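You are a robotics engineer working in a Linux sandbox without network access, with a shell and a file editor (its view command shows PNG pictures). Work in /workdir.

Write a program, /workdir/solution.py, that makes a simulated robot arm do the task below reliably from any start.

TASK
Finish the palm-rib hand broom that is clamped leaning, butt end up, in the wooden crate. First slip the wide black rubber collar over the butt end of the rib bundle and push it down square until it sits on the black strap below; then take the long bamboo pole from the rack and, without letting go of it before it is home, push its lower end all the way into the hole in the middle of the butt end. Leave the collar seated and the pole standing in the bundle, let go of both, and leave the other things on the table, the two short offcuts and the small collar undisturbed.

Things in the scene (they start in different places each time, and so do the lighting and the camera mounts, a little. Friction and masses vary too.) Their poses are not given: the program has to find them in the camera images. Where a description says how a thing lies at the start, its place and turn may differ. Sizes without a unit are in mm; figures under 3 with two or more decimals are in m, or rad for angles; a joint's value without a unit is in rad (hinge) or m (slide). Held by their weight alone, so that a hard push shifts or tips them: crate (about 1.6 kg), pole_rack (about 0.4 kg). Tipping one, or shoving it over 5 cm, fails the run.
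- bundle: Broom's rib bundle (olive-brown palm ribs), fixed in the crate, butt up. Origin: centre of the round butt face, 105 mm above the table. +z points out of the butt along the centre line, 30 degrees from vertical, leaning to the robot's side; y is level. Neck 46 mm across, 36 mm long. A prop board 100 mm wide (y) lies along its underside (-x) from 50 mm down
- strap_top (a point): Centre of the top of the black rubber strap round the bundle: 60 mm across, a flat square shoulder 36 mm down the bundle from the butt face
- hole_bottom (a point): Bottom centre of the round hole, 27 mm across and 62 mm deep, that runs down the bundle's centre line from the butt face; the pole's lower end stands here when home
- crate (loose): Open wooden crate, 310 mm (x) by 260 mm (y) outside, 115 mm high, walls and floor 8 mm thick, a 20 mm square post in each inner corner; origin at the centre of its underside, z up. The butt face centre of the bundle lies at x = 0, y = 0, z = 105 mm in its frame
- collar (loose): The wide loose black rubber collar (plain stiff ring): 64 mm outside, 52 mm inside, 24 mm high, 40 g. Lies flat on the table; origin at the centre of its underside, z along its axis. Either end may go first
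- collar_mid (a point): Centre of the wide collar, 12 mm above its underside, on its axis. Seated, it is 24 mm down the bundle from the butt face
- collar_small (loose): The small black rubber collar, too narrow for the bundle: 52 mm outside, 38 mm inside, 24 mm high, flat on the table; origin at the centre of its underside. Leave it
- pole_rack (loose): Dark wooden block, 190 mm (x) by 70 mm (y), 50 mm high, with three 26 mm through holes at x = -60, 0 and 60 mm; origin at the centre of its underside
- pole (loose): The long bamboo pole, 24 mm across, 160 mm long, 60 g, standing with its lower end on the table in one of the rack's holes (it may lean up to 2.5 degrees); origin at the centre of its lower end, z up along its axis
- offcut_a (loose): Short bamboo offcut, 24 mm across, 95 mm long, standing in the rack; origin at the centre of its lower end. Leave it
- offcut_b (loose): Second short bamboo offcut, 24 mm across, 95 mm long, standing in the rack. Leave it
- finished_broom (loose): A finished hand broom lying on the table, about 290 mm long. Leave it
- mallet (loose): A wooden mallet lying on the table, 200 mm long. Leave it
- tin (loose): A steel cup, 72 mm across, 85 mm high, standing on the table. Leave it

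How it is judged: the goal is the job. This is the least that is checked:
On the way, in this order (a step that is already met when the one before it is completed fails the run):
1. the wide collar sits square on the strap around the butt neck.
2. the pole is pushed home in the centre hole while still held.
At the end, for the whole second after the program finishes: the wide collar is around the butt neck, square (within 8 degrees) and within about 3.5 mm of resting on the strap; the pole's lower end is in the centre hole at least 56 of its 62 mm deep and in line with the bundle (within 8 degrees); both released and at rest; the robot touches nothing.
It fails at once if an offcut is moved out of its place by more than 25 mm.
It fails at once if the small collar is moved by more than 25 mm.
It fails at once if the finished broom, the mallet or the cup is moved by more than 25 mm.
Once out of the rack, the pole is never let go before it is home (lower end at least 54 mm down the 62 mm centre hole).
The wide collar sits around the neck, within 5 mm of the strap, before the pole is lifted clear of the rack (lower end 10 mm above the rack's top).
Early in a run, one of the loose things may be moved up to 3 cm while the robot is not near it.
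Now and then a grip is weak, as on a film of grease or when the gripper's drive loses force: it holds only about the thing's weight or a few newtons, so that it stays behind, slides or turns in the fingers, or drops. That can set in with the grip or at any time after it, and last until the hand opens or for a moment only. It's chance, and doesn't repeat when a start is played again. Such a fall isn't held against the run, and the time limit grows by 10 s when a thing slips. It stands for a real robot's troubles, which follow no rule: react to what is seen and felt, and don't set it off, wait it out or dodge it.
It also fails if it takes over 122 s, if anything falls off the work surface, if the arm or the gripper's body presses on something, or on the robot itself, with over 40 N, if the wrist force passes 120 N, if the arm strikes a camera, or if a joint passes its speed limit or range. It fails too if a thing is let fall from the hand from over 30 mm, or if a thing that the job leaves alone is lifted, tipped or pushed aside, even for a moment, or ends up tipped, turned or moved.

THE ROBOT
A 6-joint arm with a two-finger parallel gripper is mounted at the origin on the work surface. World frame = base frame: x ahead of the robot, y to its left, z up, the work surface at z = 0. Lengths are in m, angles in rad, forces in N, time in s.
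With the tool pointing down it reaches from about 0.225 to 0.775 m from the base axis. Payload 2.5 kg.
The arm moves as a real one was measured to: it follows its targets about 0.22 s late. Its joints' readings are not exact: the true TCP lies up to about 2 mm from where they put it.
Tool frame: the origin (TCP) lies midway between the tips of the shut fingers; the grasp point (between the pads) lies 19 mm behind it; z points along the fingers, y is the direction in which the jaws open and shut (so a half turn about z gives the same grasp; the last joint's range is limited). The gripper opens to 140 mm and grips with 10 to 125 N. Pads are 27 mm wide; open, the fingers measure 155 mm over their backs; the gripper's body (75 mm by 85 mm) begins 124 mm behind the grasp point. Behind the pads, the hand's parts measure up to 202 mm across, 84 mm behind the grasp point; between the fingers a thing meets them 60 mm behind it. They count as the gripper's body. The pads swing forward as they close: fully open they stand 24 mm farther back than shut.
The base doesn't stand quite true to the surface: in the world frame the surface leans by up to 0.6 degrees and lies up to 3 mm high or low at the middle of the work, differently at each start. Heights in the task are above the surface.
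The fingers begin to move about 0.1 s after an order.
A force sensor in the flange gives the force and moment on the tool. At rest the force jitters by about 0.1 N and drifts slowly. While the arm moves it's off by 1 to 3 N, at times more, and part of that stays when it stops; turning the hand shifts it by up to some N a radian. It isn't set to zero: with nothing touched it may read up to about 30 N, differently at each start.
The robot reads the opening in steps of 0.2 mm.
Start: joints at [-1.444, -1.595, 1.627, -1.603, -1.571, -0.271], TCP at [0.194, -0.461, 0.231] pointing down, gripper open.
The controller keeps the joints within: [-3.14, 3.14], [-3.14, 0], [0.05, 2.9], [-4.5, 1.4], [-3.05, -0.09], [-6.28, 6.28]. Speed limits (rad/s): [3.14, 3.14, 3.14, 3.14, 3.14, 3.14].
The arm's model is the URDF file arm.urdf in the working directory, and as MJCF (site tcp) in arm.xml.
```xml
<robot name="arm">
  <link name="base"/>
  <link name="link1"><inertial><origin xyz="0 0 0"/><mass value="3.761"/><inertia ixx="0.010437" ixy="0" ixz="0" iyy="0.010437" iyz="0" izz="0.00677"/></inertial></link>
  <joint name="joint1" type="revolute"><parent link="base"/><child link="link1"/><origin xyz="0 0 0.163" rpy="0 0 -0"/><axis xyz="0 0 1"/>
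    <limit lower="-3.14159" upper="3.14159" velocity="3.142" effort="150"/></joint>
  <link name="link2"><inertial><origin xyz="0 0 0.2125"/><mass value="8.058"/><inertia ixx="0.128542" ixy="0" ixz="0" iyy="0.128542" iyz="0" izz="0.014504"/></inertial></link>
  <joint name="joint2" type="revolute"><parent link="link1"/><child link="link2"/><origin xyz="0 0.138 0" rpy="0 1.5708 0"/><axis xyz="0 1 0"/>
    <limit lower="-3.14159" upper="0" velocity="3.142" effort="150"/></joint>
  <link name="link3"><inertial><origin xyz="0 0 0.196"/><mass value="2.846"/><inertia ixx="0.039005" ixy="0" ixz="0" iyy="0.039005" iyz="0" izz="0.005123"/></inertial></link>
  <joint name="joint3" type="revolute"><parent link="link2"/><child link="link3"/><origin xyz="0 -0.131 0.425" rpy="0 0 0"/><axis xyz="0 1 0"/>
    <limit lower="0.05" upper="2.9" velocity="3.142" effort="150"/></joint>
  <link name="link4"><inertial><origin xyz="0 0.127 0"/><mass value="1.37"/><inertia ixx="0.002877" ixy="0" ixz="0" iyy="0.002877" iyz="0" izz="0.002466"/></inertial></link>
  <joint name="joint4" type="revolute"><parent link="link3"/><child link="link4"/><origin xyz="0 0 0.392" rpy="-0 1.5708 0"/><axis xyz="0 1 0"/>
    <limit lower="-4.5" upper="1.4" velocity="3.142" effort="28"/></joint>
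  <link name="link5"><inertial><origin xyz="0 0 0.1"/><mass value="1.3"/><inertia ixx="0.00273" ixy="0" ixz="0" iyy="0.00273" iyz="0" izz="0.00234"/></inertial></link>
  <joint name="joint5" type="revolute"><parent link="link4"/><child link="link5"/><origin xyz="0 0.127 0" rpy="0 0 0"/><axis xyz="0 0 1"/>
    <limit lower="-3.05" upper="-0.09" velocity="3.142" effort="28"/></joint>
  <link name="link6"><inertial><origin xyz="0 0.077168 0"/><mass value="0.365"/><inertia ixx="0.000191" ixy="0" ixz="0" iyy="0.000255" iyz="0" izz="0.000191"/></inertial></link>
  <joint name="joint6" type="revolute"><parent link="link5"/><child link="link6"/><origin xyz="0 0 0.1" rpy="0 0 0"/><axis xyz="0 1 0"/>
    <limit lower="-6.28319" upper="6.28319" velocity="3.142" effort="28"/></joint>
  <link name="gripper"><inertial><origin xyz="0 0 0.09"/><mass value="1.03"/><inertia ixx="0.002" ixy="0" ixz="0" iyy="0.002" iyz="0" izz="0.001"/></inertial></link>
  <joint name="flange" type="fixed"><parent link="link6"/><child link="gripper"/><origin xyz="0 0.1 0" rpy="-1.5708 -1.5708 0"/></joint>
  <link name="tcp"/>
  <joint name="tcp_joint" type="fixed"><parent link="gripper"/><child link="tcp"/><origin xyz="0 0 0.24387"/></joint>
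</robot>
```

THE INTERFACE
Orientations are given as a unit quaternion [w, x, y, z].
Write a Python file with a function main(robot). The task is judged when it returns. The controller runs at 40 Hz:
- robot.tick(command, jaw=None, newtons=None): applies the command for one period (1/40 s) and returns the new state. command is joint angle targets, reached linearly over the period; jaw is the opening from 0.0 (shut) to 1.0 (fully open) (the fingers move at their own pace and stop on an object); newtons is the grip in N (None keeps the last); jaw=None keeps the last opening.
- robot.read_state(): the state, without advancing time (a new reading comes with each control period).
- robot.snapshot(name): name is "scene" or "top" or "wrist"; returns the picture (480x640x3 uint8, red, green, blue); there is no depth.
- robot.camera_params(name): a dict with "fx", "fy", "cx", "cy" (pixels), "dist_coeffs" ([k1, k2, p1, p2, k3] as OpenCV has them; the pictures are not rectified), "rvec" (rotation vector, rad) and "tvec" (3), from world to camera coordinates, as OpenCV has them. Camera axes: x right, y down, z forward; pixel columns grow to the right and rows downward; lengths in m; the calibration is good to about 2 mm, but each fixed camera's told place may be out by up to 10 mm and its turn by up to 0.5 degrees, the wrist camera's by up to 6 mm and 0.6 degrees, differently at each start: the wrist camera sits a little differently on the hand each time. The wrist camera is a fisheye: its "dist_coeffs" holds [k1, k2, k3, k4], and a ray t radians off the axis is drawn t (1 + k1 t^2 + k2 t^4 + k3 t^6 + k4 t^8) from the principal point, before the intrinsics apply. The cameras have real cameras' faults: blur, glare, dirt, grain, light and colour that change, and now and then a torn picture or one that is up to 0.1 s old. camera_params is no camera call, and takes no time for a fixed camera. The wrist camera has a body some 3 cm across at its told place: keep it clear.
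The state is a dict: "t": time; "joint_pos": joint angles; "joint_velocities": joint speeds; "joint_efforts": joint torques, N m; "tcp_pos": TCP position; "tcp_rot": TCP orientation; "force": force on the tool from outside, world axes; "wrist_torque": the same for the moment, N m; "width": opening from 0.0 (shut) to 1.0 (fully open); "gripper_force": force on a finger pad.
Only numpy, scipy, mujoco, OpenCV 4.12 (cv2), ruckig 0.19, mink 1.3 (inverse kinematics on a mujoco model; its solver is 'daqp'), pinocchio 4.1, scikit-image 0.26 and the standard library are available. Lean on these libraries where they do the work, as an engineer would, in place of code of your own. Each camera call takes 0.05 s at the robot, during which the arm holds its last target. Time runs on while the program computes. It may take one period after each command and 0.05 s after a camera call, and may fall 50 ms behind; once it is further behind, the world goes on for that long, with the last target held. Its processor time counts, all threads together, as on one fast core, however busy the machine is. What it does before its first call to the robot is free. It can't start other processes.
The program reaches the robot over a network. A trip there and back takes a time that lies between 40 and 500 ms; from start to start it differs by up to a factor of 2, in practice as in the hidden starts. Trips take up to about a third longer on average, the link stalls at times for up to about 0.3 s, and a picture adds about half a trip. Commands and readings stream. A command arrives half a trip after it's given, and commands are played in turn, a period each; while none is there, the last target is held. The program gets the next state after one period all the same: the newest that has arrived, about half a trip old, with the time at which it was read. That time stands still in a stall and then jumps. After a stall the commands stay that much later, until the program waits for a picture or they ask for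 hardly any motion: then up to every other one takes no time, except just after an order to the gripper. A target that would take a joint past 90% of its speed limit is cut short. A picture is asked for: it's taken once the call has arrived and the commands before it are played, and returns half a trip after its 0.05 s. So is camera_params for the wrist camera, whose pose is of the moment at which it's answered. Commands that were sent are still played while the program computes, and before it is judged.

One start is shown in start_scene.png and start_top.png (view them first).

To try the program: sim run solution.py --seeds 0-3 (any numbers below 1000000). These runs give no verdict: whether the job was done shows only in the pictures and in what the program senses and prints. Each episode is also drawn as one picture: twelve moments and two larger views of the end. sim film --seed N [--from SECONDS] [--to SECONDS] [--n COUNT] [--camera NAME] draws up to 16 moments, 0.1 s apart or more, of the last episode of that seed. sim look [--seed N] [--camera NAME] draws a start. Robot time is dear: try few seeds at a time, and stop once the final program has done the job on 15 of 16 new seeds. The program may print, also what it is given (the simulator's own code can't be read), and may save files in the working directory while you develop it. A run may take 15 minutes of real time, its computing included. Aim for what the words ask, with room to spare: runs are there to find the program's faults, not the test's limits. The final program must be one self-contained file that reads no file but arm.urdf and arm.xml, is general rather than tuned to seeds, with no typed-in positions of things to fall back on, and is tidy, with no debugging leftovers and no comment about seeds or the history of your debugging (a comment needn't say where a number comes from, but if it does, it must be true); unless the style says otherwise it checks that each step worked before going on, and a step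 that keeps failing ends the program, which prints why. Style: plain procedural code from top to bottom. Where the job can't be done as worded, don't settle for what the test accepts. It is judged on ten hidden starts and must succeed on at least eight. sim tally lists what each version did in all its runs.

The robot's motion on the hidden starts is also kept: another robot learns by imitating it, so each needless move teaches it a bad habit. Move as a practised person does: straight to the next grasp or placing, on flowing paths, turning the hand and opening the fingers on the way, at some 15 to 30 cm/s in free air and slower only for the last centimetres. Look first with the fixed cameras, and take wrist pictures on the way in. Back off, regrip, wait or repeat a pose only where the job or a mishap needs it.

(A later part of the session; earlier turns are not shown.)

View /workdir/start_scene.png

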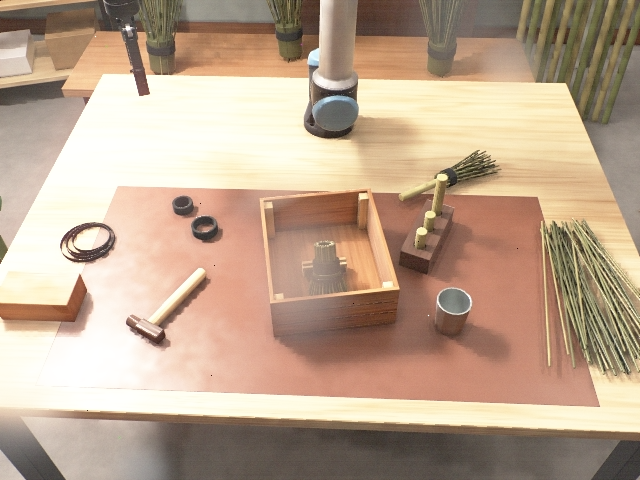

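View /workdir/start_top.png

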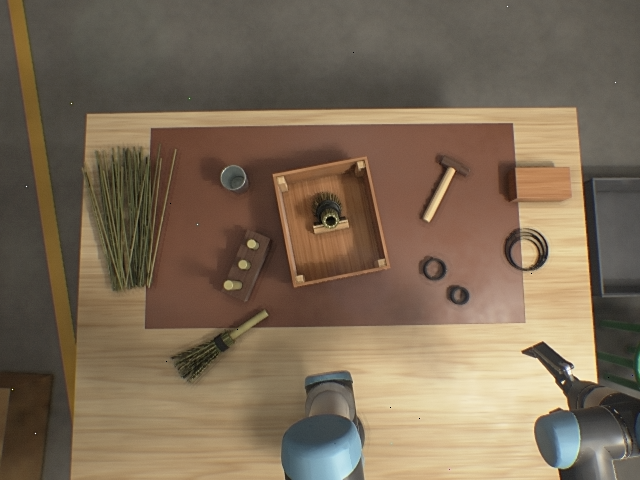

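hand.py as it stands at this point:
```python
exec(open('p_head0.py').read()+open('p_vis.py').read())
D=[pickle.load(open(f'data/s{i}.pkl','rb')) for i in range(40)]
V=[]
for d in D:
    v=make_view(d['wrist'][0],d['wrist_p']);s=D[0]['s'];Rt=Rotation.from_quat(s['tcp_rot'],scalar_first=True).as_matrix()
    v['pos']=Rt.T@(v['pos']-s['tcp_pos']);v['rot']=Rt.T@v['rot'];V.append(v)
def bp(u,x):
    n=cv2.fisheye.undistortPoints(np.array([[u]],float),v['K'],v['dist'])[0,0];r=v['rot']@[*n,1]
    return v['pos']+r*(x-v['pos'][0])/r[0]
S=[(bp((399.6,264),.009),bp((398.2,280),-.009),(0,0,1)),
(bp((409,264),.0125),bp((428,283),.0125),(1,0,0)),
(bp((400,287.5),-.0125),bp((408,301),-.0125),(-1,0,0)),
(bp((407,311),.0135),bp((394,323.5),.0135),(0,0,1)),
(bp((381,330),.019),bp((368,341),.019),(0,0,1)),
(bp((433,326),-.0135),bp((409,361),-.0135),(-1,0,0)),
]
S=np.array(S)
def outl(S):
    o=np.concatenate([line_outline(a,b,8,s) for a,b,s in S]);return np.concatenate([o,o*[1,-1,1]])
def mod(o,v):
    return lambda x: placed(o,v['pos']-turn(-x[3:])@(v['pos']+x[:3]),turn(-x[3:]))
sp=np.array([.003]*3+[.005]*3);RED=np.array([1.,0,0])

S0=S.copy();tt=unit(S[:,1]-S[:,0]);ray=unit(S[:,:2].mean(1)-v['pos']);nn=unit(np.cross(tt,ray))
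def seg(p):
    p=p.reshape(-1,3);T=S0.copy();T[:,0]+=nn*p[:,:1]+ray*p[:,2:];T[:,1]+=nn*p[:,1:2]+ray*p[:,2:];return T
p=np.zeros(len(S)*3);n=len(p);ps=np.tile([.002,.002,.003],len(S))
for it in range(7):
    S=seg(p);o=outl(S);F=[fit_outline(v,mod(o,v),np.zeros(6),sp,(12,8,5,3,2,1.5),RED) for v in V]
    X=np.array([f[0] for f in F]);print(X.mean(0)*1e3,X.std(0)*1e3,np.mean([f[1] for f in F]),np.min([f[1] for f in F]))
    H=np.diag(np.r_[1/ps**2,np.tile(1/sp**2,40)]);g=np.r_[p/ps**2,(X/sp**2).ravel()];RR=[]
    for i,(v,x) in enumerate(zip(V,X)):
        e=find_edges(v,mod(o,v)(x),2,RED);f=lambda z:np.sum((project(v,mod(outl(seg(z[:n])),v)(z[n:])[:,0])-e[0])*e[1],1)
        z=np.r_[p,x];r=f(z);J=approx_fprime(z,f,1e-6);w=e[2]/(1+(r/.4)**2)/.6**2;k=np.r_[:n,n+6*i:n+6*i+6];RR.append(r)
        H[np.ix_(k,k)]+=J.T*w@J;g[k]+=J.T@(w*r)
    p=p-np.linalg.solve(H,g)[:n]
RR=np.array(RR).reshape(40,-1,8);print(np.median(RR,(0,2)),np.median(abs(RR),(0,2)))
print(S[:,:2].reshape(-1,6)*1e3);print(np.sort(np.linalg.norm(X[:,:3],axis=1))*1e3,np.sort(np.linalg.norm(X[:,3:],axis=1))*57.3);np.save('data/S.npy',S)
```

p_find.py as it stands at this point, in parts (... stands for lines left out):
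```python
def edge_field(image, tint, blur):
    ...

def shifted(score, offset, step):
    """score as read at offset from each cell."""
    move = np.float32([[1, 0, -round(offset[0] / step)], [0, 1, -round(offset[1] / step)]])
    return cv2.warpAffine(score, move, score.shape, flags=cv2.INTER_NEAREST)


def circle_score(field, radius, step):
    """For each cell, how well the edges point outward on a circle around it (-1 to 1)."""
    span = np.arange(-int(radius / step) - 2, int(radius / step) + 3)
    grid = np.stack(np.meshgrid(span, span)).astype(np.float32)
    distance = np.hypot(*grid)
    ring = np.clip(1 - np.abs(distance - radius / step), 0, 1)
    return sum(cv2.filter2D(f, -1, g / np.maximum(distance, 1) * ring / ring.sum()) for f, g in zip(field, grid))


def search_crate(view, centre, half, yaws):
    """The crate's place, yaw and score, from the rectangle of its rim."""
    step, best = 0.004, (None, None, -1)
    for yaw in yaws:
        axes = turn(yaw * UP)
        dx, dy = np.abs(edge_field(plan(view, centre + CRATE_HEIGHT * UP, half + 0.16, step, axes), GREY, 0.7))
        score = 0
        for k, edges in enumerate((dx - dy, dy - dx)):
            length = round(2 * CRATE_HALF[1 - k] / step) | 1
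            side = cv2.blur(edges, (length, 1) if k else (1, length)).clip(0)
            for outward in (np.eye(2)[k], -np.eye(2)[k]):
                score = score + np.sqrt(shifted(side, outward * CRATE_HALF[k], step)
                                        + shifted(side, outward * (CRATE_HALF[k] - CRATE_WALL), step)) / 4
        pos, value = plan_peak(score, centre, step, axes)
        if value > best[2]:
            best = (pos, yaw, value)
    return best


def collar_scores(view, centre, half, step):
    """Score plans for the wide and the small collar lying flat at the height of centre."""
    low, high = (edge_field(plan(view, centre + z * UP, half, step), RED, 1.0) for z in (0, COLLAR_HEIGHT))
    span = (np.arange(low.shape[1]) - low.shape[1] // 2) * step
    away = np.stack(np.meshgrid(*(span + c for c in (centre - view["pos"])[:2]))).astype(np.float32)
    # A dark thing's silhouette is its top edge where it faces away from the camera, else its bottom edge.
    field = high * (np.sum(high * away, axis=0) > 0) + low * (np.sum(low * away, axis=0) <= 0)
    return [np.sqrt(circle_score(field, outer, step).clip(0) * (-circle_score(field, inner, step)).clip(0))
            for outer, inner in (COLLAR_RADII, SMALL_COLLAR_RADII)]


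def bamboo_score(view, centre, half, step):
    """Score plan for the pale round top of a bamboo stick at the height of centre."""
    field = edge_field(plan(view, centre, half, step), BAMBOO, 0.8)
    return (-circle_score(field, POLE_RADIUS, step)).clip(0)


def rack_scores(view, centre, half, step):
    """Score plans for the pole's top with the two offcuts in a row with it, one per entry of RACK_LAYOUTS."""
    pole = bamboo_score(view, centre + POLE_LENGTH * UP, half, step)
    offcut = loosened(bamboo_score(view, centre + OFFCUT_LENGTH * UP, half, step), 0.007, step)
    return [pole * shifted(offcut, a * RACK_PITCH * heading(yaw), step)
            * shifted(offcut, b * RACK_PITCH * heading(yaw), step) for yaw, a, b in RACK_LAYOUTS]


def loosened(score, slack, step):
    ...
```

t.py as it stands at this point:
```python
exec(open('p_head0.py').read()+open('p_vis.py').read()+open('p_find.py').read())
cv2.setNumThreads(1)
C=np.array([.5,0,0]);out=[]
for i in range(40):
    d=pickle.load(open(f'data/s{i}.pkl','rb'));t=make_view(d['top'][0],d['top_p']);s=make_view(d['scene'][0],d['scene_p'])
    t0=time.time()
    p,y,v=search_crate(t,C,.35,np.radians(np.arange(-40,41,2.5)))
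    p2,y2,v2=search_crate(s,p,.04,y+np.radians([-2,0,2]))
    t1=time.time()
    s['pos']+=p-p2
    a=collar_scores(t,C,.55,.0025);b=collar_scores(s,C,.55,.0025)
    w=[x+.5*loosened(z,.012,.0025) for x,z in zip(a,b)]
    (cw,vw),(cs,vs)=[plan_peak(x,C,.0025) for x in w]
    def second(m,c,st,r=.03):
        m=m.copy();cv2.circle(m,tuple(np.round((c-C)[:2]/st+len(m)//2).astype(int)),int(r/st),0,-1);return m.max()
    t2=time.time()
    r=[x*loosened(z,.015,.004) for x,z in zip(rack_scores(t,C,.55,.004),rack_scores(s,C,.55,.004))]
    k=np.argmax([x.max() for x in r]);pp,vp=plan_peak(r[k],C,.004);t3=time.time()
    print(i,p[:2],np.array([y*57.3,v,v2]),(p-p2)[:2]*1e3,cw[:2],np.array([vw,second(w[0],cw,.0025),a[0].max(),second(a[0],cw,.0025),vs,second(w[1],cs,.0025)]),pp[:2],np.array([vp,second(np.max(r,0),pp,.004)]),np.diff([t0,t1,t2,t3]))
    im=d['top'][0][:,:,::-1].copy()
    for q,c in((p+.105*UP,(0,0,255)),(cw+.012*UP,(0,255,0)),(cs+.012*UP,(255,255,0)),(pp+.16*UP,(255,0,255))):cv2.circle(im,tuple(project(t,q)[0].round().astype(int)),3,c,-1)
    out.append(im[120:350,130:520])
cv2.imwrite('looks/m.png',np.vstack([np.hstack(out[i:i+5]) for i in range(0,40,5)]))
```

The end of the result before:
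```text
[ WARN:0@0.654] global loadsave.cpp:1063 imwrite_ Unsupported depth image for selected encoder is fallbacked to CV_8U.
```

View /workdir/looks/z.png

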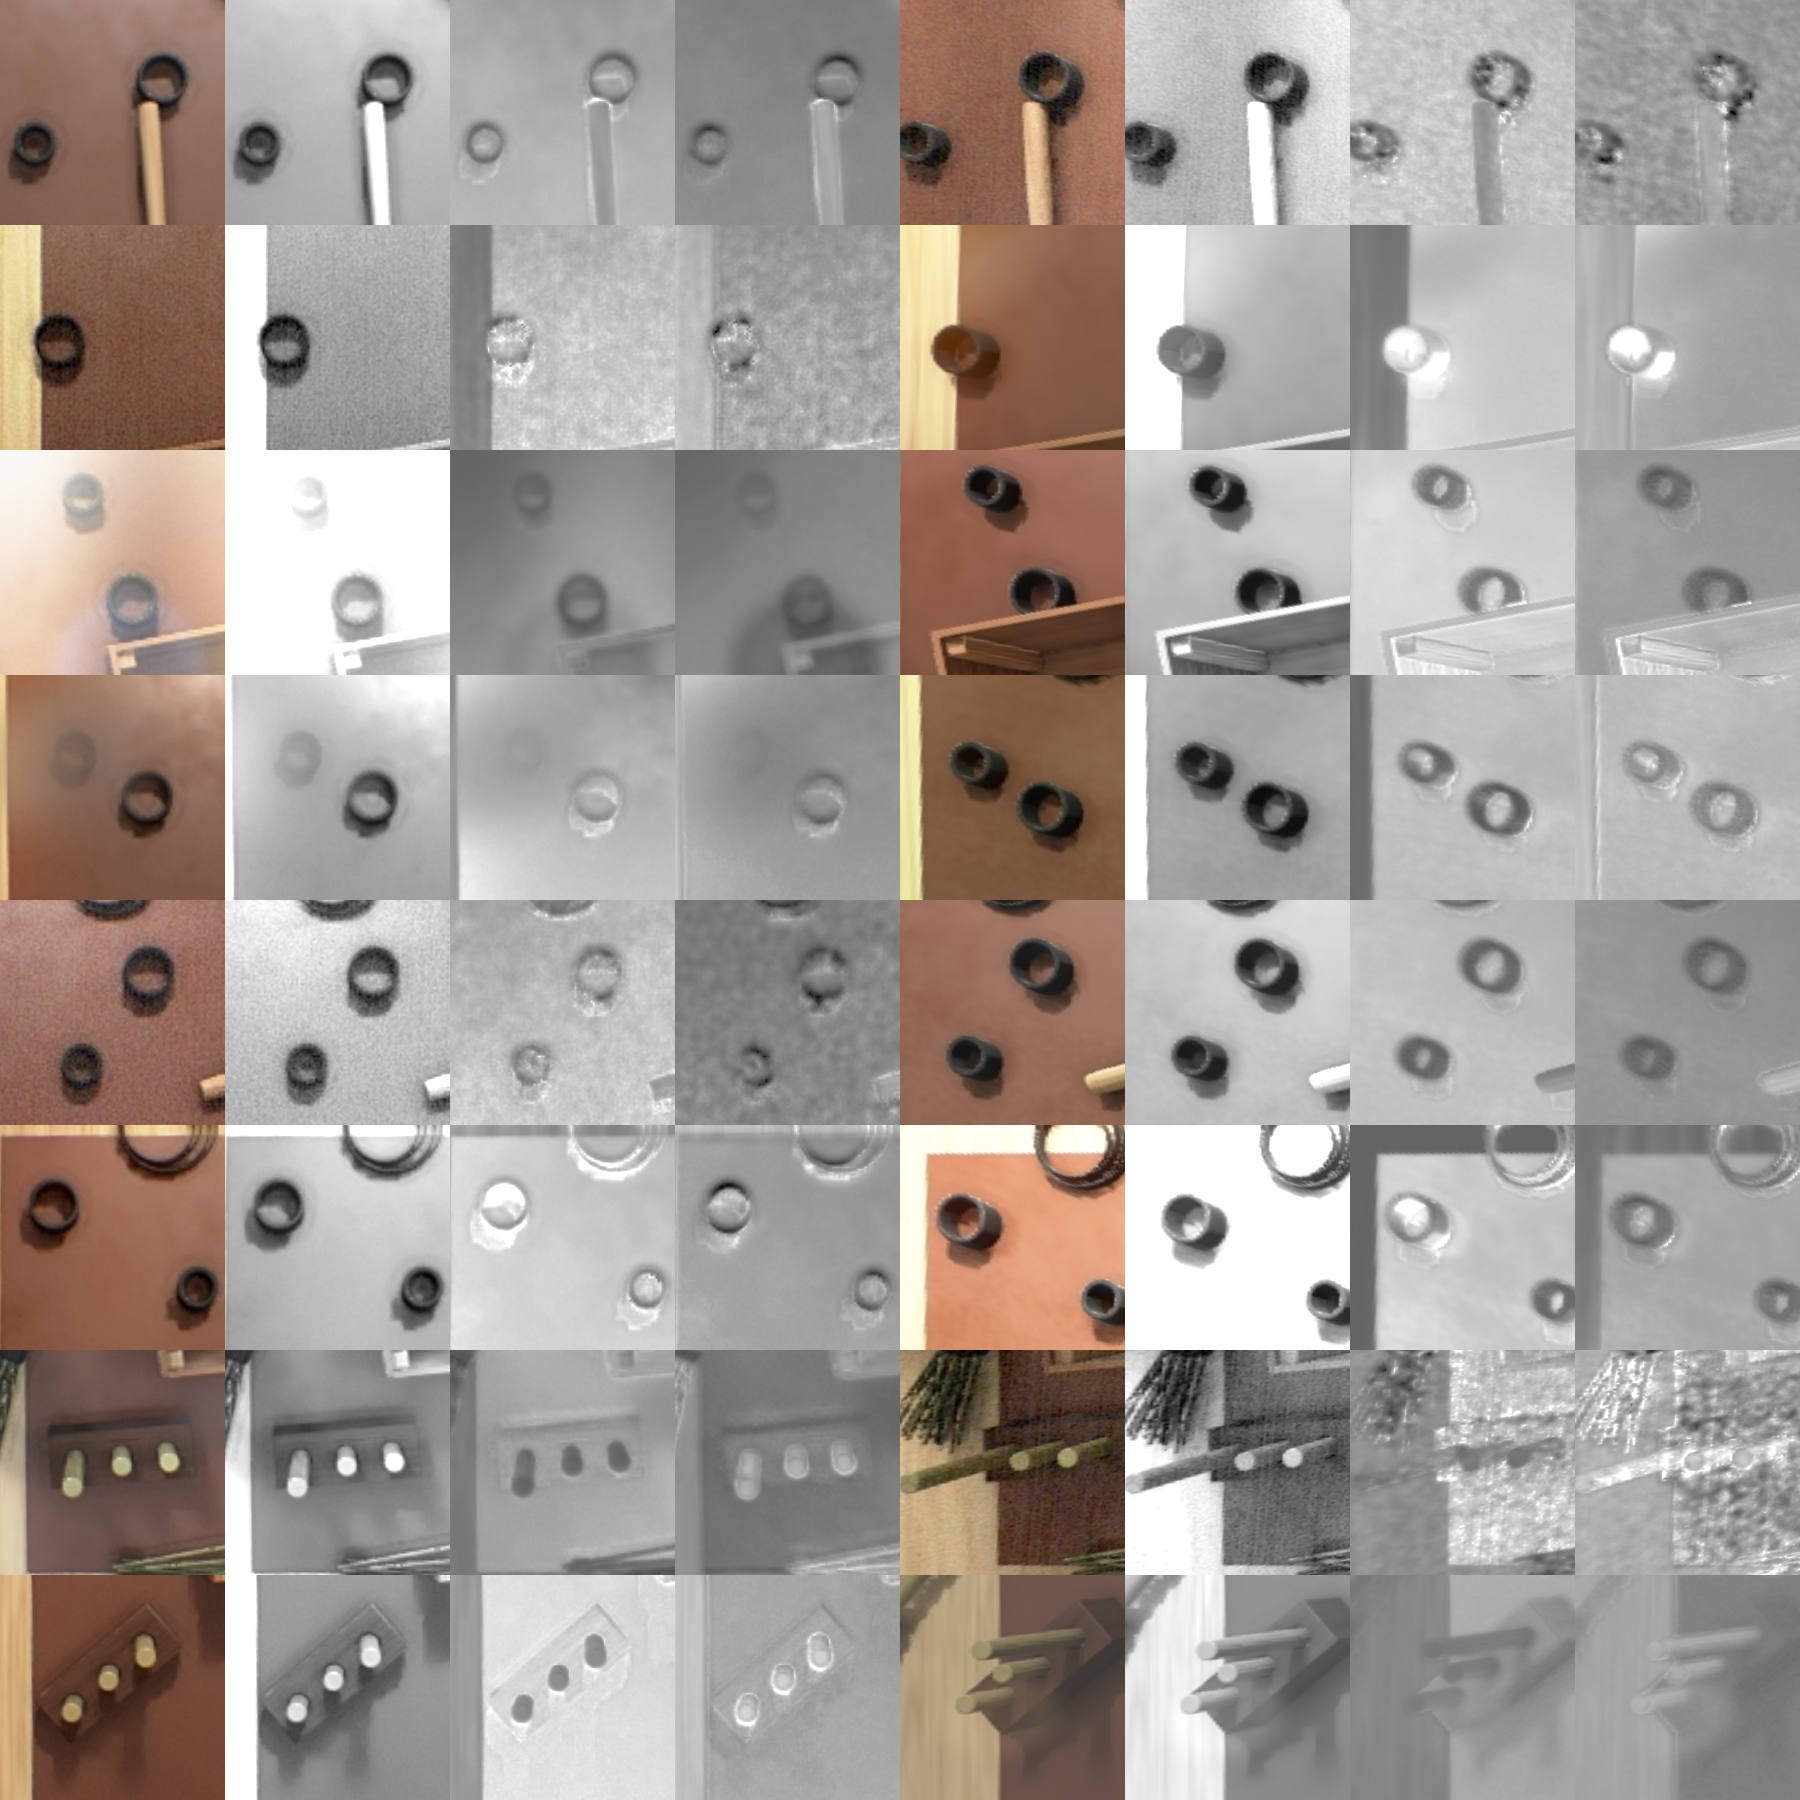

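```bash
cd /workdir; python - <<'E'
s=open('hand.py').read()
s=s.replace("(bp((433,326)","(bp((345,342.3),0.0),bp((335,342.8),0.0),(0,0,1)),\n(bp((433,326)").replace("o*[1,-1,1]","o[:-8]*[1,-1,1]")
open('hand.py','w').write(s)
s=open('p_find.py').read()
a=s.index('def circle_score');b=s.index('def search_crate');c=s.index('def collar_scores');d=s.index('def rack_scores')
s=s[:a]+s[b:c]+'''def collar_score(view, centre, half, step, radii=COLLAR_RADII, axis=UP):
    """Score plan for the middle of a collar at the height of centre: the correlation with its silhouette."""
    sight, cells = unit(centre - view["pos"]), round(0.06 / step)

    def fill(radius, ends):
        points = np.concatenate([radius * spokes(axis, 32) + end * COLLAR_HEIGHT / 2 * axis for end in ends])
        flat = (points - np.outer(points[:, 2] / sight[2], sight))[:, :2]
        mask = np.zeros((8 * cells + 4,) * 2, np.float32)
        cv2.fillConvexPoly(mask, cv2.convexHull(np.int32(np.round(4 * (flat / step + cells) + 1.5))), 1.0)
        return cv2.resize(mask, None, fx=0.25, fy=0.25, interpolation=cv2.INTER_AREA)

    shape = 1 - fill(radii[0], (-1, 1)) + 0.65 * fill(radii[1], (-1,)) * fill(radii[1], (1,))
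    near = fill(radii[0] + 0.012, (-1, 1))
    near /= near.sum()
    shape = cv2.GaussianBlur(shape, (0, 0), 0.7)
    shape -= np.sum(shape * near)
    red = np.log(cv2.GaussianBlur(plan(view, centre, half + 0.06, step)[:, :, 0], (0, 0), 0.7) + 20)
    variance = cv2.filter2D(red * red, -1, near) - cv2.filter2D(red, -1, near) ** 2
    score = cv2.filter2D(red, -1, shape * near) / np.sqrt((variance + 0.03 ** 2) * np.sum(shape ** 2 * near))
    return score[cells:-cells, cells:-cells]


def bamboo_score(view, centre, half, step):
    """Score plan for the round top of a bamboo stick at the height of centre."""
    dx, dy = edge_field(plan(view, centre, half, step), BAMBOO, 0.7)
    span = np.arange(-int(POLE_RADIUS / step) - 2, int(POLE_RADIUS / step) + 3)
    grid = span + 1j * span[:, None]
    ring = np.clip(1 - np.abs(np.abs(grid) - POLE_RADIUS / step), 0, 1)
    ring = ring / ring.sum() * np.exp(2j * np.angle(grid))
    return (cv2.filter2D(dx * dx - dy * dy, -1, ring.real) + cv2.filter2D(2 * dx * dy, -1, ring.imag)).clip(0.05)


'''+s[d:]+'''

def plan_peaks(score, centre, step, count):
    """The places of the highest separate peaks on a plan."""
    cells = peak_local_max(score, min_distance=round(0.03 / step), num_peaks=count, exclude_border=False)
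    return [centre + np.append(cell[::-1] - len(score) // 2, 0) * step for cell in cells]


def crate_gap(crate, points):
    """How far points lie outside the crate's walls, seen from above (negative inside)."""
    beyond = np.abs((points - crate["pos"]) @ crate["rot"][:, :2]) - CRATE_HALF
    return np.linalg.norm(beyond.clip(0), axis=-1) + beyond.max(axis=-1).clip(None, 0)


def search_collars(top, scene, crate):
    """The middles of the wide and the small collar on the table, and the wide one's score."""
    step, centre = 0.0025, WORK_CENTRE + COLLAR_HEIGHT / 2 * UP
    rough = np.maximum(*(collar_score(top, centre, WORK_HALF, 0.004, r) for r in (COLLAR_RADII, SMALL_COLLAR_RADII)))
    spots = [p for p in plan_peaks(rough, centre, 0.004, 16) if crate_gap(crate, p) > 0.015]
    wide, small = [], []
    for spot in spots:
        for found, radii in ((wide, COLLAR_RADII), (small, SMALL_COLLAR_RADII)):
            pos, value = plan_peak(collar_score(top, spot, 0.015, step, radii), spot, step)
            found.append((pos, (2 * value + max(collar_score(scene, spot, 0.025, step, radii).max(), 0.5)) / 3))
    i, _ = max(permutations(range(len(spots)), 2), key=lambda pair: wide[pair[0]][1] + small[pair[1]][1])
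    return wide[i][0], small[_][0], wide[i][1], wide, small
'''
open('p_find.py','w').write(s)
s=open('t.py').read()
a=s.index('    a=collar_sc');b=s.index('    def second')
s=s[:a]+"    cw,cs,vw,W,Sm=search_collars(t,s,dict(pos=p,rot=turn(y*UP)));A=np.array([[a[1],b[1]] for a,b in zip(W,Sm)]);A=A[np.argsort(-A.max(1))[:3]].ravel()\n"+s[b:]
s=s.replace("np.array([vw,second(w[0],cw,.0025),a[0].max(),second(a[0],cw,.0025),vs,second(w[1],cs,.0025)])","A").replace("np.array([y*57.3,v,v2]),(p-p2)[:2]*1e3,","")
open('t.py','w').write(s)
E
cat >> p_head0.py <<'E'
from itertools import permutations
from skimage.feature import peak_local_max
E
python hand.py | tail -13|head -9; python t.py
```

View /workdir/looks/m.png

```text
[ 0.01 -0.44 -0.07 -0.45  0.01  0.65] [2.66 2.27 2.45 3.69 2.43 3.64] 0.9080031451785693 0.8566487030424627
[ 0.   -0.44 -0.07 -0.44  0.05  0.63] [2.66 2.27 2.45 3.69 2.42 3.64] 0.9083965693310144 0.8566351929397787
[ 0.01 -0.05  0.04  0.01 -0.02  0.05 -0.    0.01 -0.13  0.06 -0.01 -0.02  0.04] [0.07 0.1  0.09 0.05 0.1  0.26 0.09 0.13 0.25 0.15 0.13 0.07 0.26]
[[   9.88   69.18  -29.32   -8.12   69.81  -27.52]
 [  10.47   79.49  -32.69   10.44   79.85  -79.35]
 [ -10.41   68.78  -41.21  -10.2    68.55  -70.17]
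 [  11.21   48.88 -120.43   11.02   38.77 -132.07]
 [  15.84   28.62 -143.67   15.71   22.15 -151.12]
 [   5.22   13.02 -138.8     5.37    7.7  -139.09]
Traceback (most recent call last):
  File "/workdir/t.py", line 11, in <module>
    cw,cs,vw,W,Sm=search_collars(t,s,dict(pos=p,rot=turn(y*UP)));A=np.array([[a[1],b[1]] for a,b in zip(W,Sm)]);A=A[np.argsort(-A.max(1))[:3]].ravel()
                  ~~~~~~~~~~~~~~^^^^^^^^^^^^^^^^^^^^^^^^^^^^^^^^
  File "<string>", line 236, in search_collars
NameError: name 'WORK_CENTRE' is not defined
```

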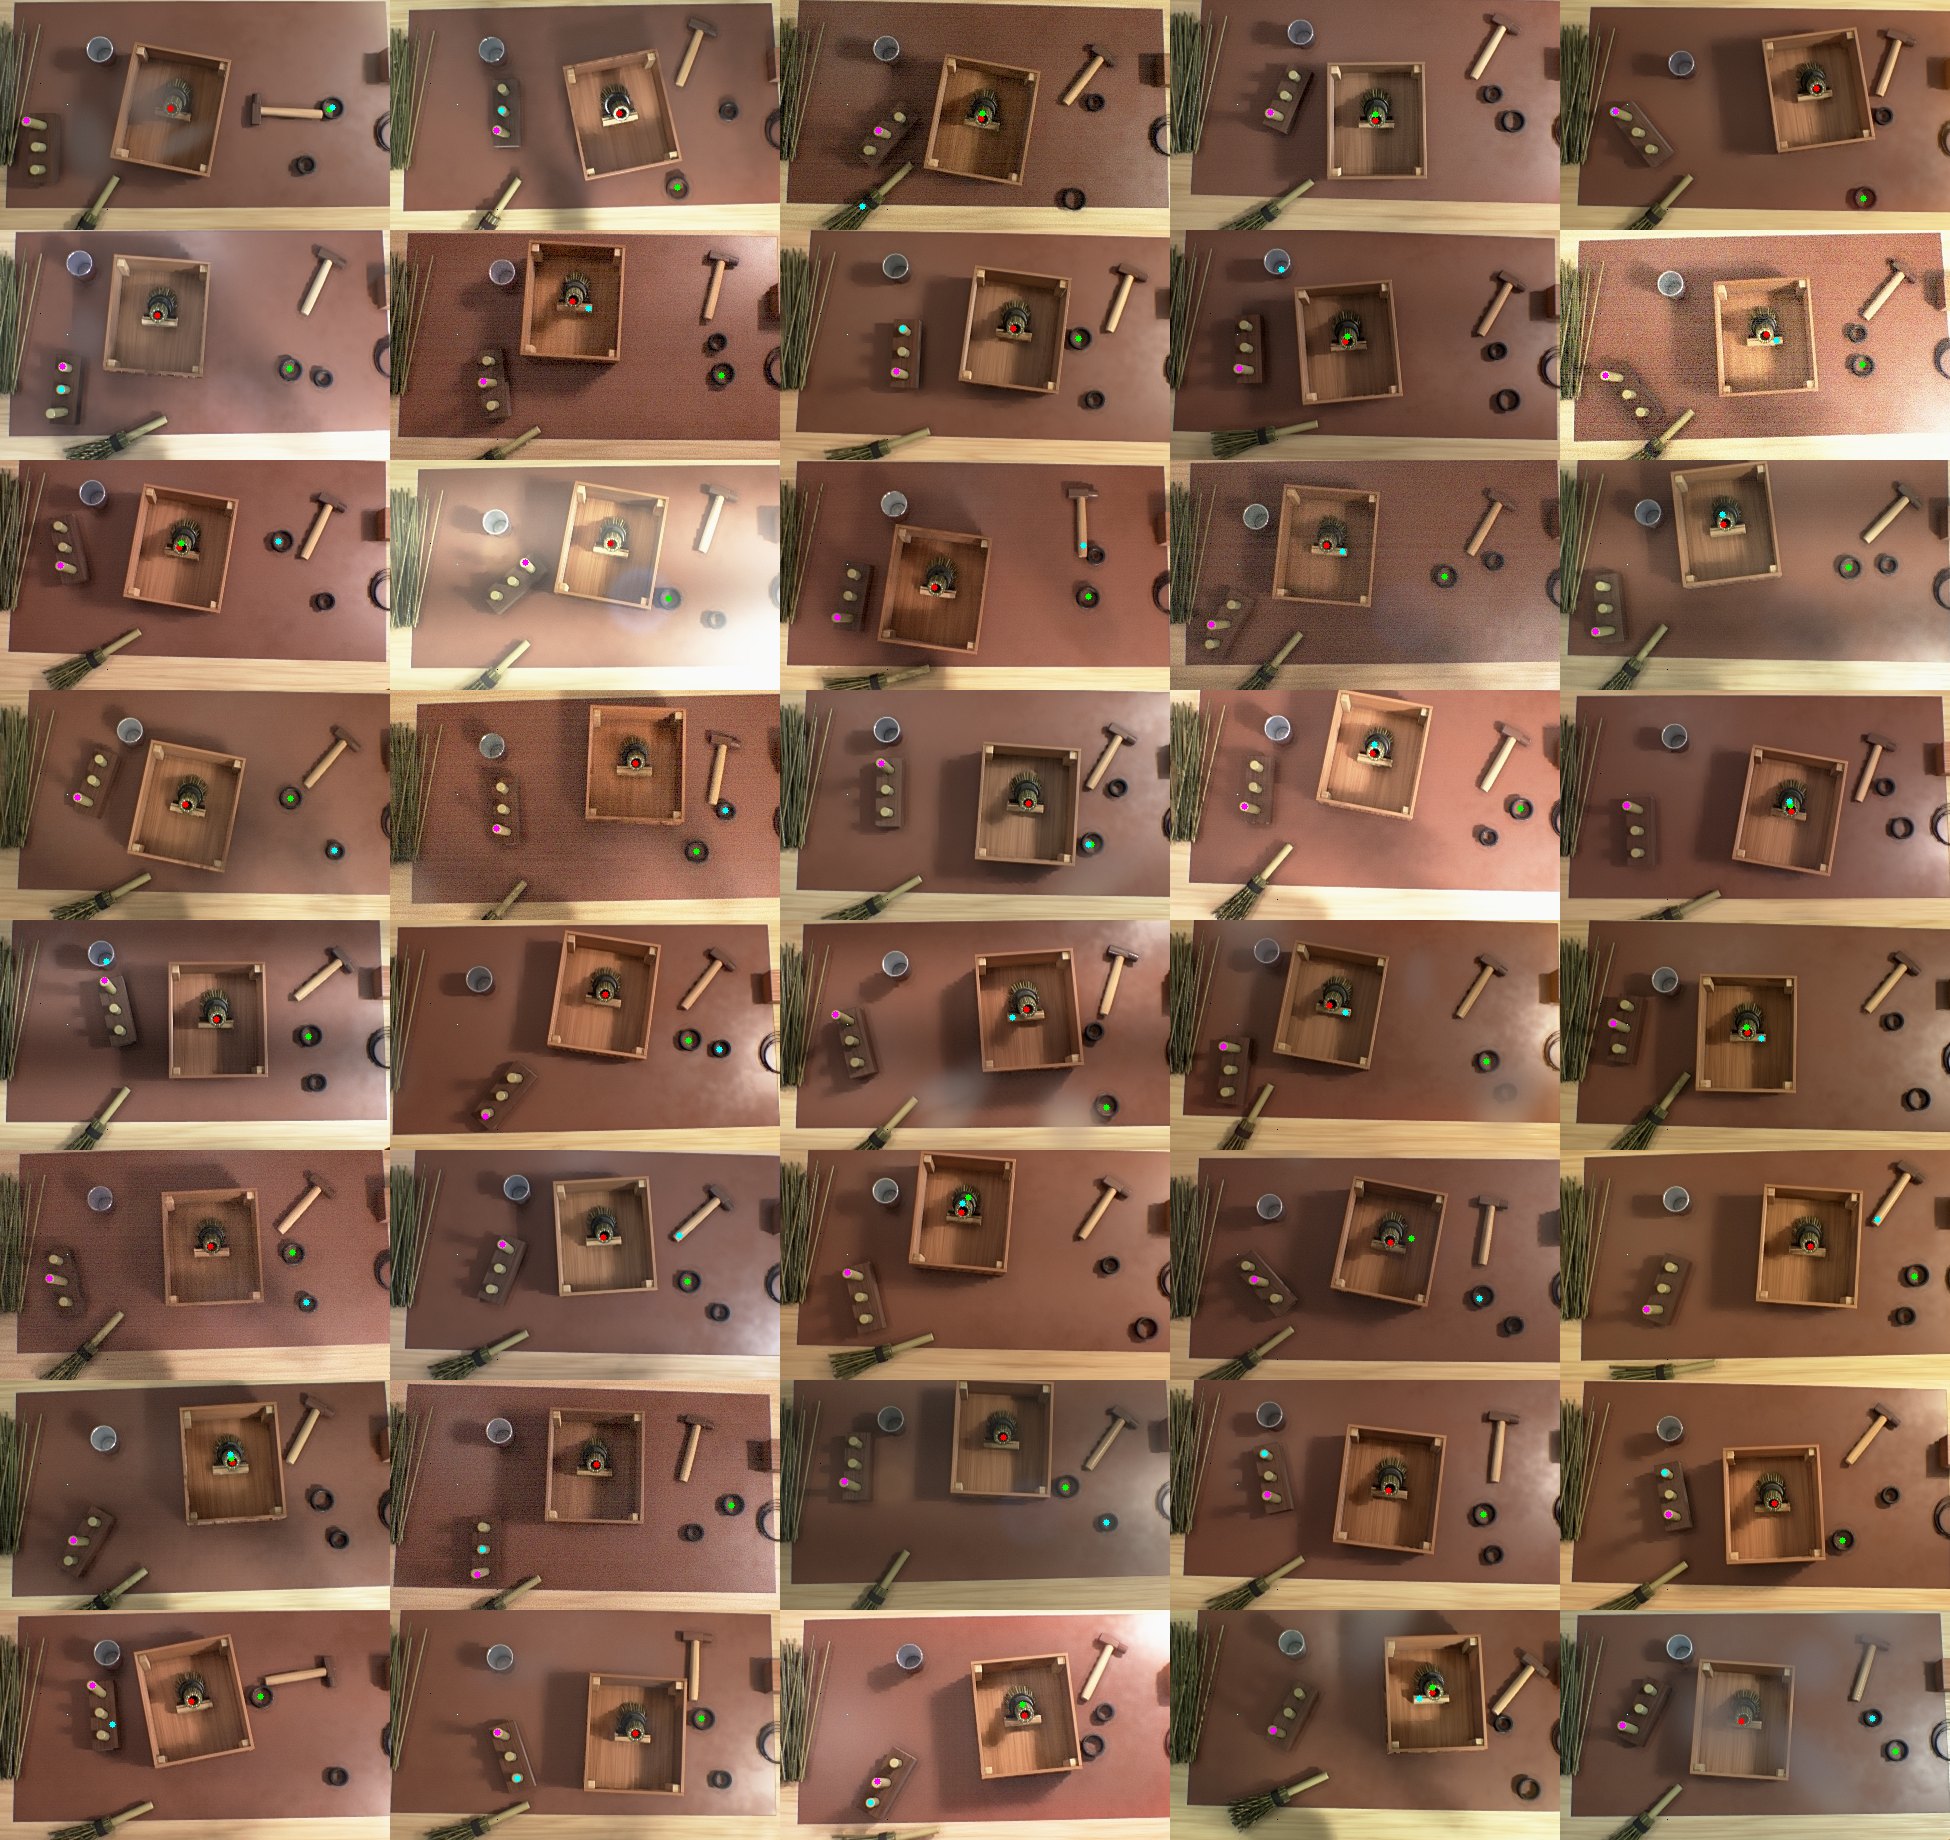

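```bash
cd /workdir; echo "WORK_CENTRE=np.array([.5,0,0]);WORK_HALF=.55" >> p_head0.py; python t.py; python -c "
import numpy as np;print(np.load('data/S.npy').reshape(-1,9).round(5)*1e3)"
```

View /workdir/looks/m.png

```text
0 [0.58 0.08] [ 0.58 -0.37] [0.59 0.81 0.73 0.51 0.29 0.58] [0.54 0.44] [0.03 0.01] [0.12 0.15 0.14]
1 [ 0.55 -0.06] [ 0.35 -0.22] [0.55 0.85 0.63 0.38 0.32 0.58] [0.51 0.26] [0.54 0.25] [0.08 0.15 0.1 ]
2 [0.55 0.  ] [ 0.33 -0.26] [0.59 0.84 0.73 0.47 0.28 0.6 ] [0.51 0.26] [0.25 0.04] [0.08 0.16 0.07]
3 [0.52 0.01] [ 0.53 -0.38] [0.59 0.84 0.81 0.5  0.37 0.6 ] [0.53 0.28] [0.22 0.05] [0.09 0.17 0.07]
4 [ 0.63 -0.12] [ 0.33 -0.27] [0.55 0.86 0.72 0.45 0.39 0.61] [0.55 0.4 ] [0.18 0.05] [0.07 0.16 0.07]
5 [0.62 0.12] [ 0.48 -0.25] [0.61 0.83 0.82 0.5  0.41 0.52] [0.37 0.38] [0.25 0.09] [0.09 0.17 0.07]
6 [0.67 0.05] [ 0.49 -0.38] [0.57 0.83 0.81 0.46 0.43 0.57] [0.46 0.27] [0.05 0.04] [0.07 0.15 0.07]
7 [ 0.6  -0.06] [ 0.59 -0.25] [0.6  0.84 0.76 0.49 0.37 0.64] [0.47 0.23] [0.2  0.06] [0.07 0.17 0.07]
8 [0.56 0.06] [ 0.41 -0.4 ] [0.58 0.82 0.81 0.53 0.33 0.55] [0.48 0.32] [0.19 0.05] [0.08 0.17 0.07]
9 [ 0.59 -0.  ] [ 0.51 -0.28] [0.56 0.81 0.8  0.49 0.41 0.52] [0.49 0.41] [0.22 0.02] [0.07 0.17 0.07]
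10 [0.6  0.06] [ 0.64 -0.23] [0.62 0.84 0.81 0.49 0.29 0.6 ] [0.54 0.36] [0.21 0.02] [0.09 0.17 0.07]
11 [ 0.63 -0.03] [ 0.49 -0.2 ] [0.59 0.73 0.63 0.47 0.35 0.53] [0.57 0.19] [0.36 0.06] [0.09 0.16 0.07]
12 [0.52 0.13] [ 0.5 -0.3] [0.84 0.57 0.42 0.76 0.36 0.54] [0.44 0.37] [0.33 0.08] [0.09 0.15 0.07]
13 [0.64 0.14] [ 0.56 -0.2 ] [0.61 0.87 0.82 0.44 0.46 0.5 ] [0.43 0.42] [0.14 0.02] [0.09 0.16 0.07]
14 [0.66 0.11] [ 0.57 -0.24] [0.61 0.86 0.82 0.46 0.43 0.53] [0.37 0.42] [0.24 0.12] [0.08 0.15 0.06]
15 [0.54 0.07] [ 0.58 -0.23] [0.59 0.89 0.89 0.47 0.42 0.58] [0.55 0.34] [0.44 0.07] [0.07 0.16 0.07]
16 [ 0.67 -0.11] [ 0.43 -0.28] [0.54 0.84 0.8  0.51 0.49 0.7 ] [0.5  0.26] [0.45 0.14] [0.08 0.16 0.06]
17 [ 0.54 -0.09] [ 0.44 -0.28] [0.58 0.85 0.77 0.5  0.38 0.62] [0.63 0.29] [0.09 0.04] [0.09 0.16 0.07]
18 [0.67 0.03] [ 0.54 -0.4 ] [0.59 0.8  0.8  0.54 0.49 0.51] [0.52 0.35] [0.37 0.12] [0.09 0.15 0.07]
19 [ 0.55 -0.07] [ 0.51 -0.39] [0.84 0.49 0.6  0.84 0.4  0.6 ] [0.56 0.35] [0.12 0.03] [0.08 0.17 0.07]
20 [ 0.58 -0.05] [ 0.55 -0.33] [0.63 0.83 0.81 0.44 0.32 0.57] [0.67 0.24] [0.26 0.06] [0.07 0.17 0.07]
21 [ 0.68 -0.04] [ 0.56 -0.28] [0.64 0.88 0.84 0.35 0.41 0.61] [0.46 0.2 ] [0.03 0.01] [0.08 0.17 0.06]
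22 [ 0.61 -0.1 ] [ 0.35 -0.32] [0.59 0.82 0.74 0.58 0.44 0.6 ] [0.6  0.38] [0.21 0.03] [0.08 0.15 0.07]
23 [0.61 0.12] [ 0.47 -0.33] [0.8  0.47 0.58 0.7  0.45 0.58] [0.5  0.38] [0.05 0.03] [0.08 0.15 0.07]
24 [0.55 0.08] [ 0.38 -0.4 ] [0.6  0.86 0.83 0.49 0.48 0.53] [0.56 0.42] [0.14 0.01] [0.08 0.16 0.07]
25 [ 0.58 -0.02] [ 0.56 -0.26] [0.61 0.82 0.79 0.47 0.41 0.51] [0.5  0.39] [0.38 0.02] [0.08 0.16 0.07]
26 [ 0.61 -0.01] [ 0.5  -0.26] [0.62 0.86 0.83 0.49 0.26 0.57] [0.58 0.25] [0.25 0.06] [0.07 0.18 0.06]
27 [0.68 0.08] [ 0.37 -0.46] [0.81 0.55 0.56 0.81 0.41 0.56] [0.5  0.36] [0.15 0.03] [0.08 0.15 0.07]
28 [ 0.62 -0.02] [ 0.48 -0.28] [0.59 0.8  0.79 0.5  0.42 0.55] [0.51 0.33] [0.14 0.01] [0.07 0.14 0.07]
29 [ 0.6 -0.1] [ 0.52 -0.41] [0.84 0.49 0.62 0.84 0.37 0.58] [0.44 0.31] [0.22 0.06] [0.09 0.16 0.07]
30 [ 0.64 -0.08] [ 0.54 -0.33] [0.62 0.87 0.8  0.53 0.43 0.55] [0.44 0.32] [0.19 0.02] [0.07 0.16 0.07]
31 [ 0.66 -0.02] [ 0.57 -0.42] [0.84 0.49 0.59 0.83 0.43 0.6 ] [0.36 0.28] [0.25 0.08] [0.07 0.16 0.07]
32 [ 0.68 -0.04] [ 0.56 -0.22] [0.64 0.84 0.8  0.41 0.41 0.6 ] [0.57 0.36] [0.37 0.07] [0.07 0.16 0.07]
33 [ 0.55 -0.02] [ 0.49 -0.3 ] [0.6  0.86 0.82 0.41 0.42 0.63] [0.52 0.28] [0.37 0.06] [0.09 0.17 0.07]
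34 [ 0.53 -0.03] [ 0.43 -0.23] [0.59 0.82 0.74 0.44 0.38 0.58] [0.49 0.24] [0.23 0.05] [0.09 0.16 0.07]
35 [0.62 0.04] [ 0.65 -0.15] [0.63 0.86 0.76 0.42 0.27 0.59] [0.66 0.29] [0.11 0.06] [0.09 0.17 0.07]
36 [ 0.52 -0.13] [ 0.58 -0.34] [0.65 0.86 0.84 0.45 0.4  0.59] [0.52 0.22] [0.27 0.05] [0.09 0.16 0.06]
37 [ 0.59 -0.08] [ 0.51 -0.29] [0.82 0.48 0.6  0.82 0.41 0.59] [0.42 0.29] [0.14 0.01] [0.08 0.16 0.07]
38 [ 0.63 -0.13] [ 0.37 -0.42] [0.76 0.49 0.5  0.76 0.35 0.55] [0.51 0.28] [0.5  0.09] [0.09 0.14 0.07]
39 [0.56 0.05] [ 0.48 -0.39] [0.61 0.9  0.86 0.41 0.4  0.54] [0.54 0.36] [0.27 0.04] [0.09 0.17 0.07]
[[    9.88    69.18   -29.32    -8.12    69.81   -27.52     0.       0.
   1000.  ]
 [   10.47    79.49   -32.69    10.44    79.85   -79.35  1000.       0.
      0.  ]
 [  -10.41    68.78   -41.21   -10.2     68.55   -70.17 -1000.       0.
      0.  ]
 [   11.21    48.88  -120.43    11.02    38.77  -132.07     0.       0.
   1000.  ]
 [   15.84    28.62  -143.67    15.71    22.15  -151.12     0.       0.
   1000.  ]
 [    5.22    13.02  -138.8      5.37     7.7   -139.09     0.       0.
   1000.  ]
 [  -11.51    76.43  -106.73   -11.63    48.41  -139.64 -1000.       0.
      0.  ]]
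```

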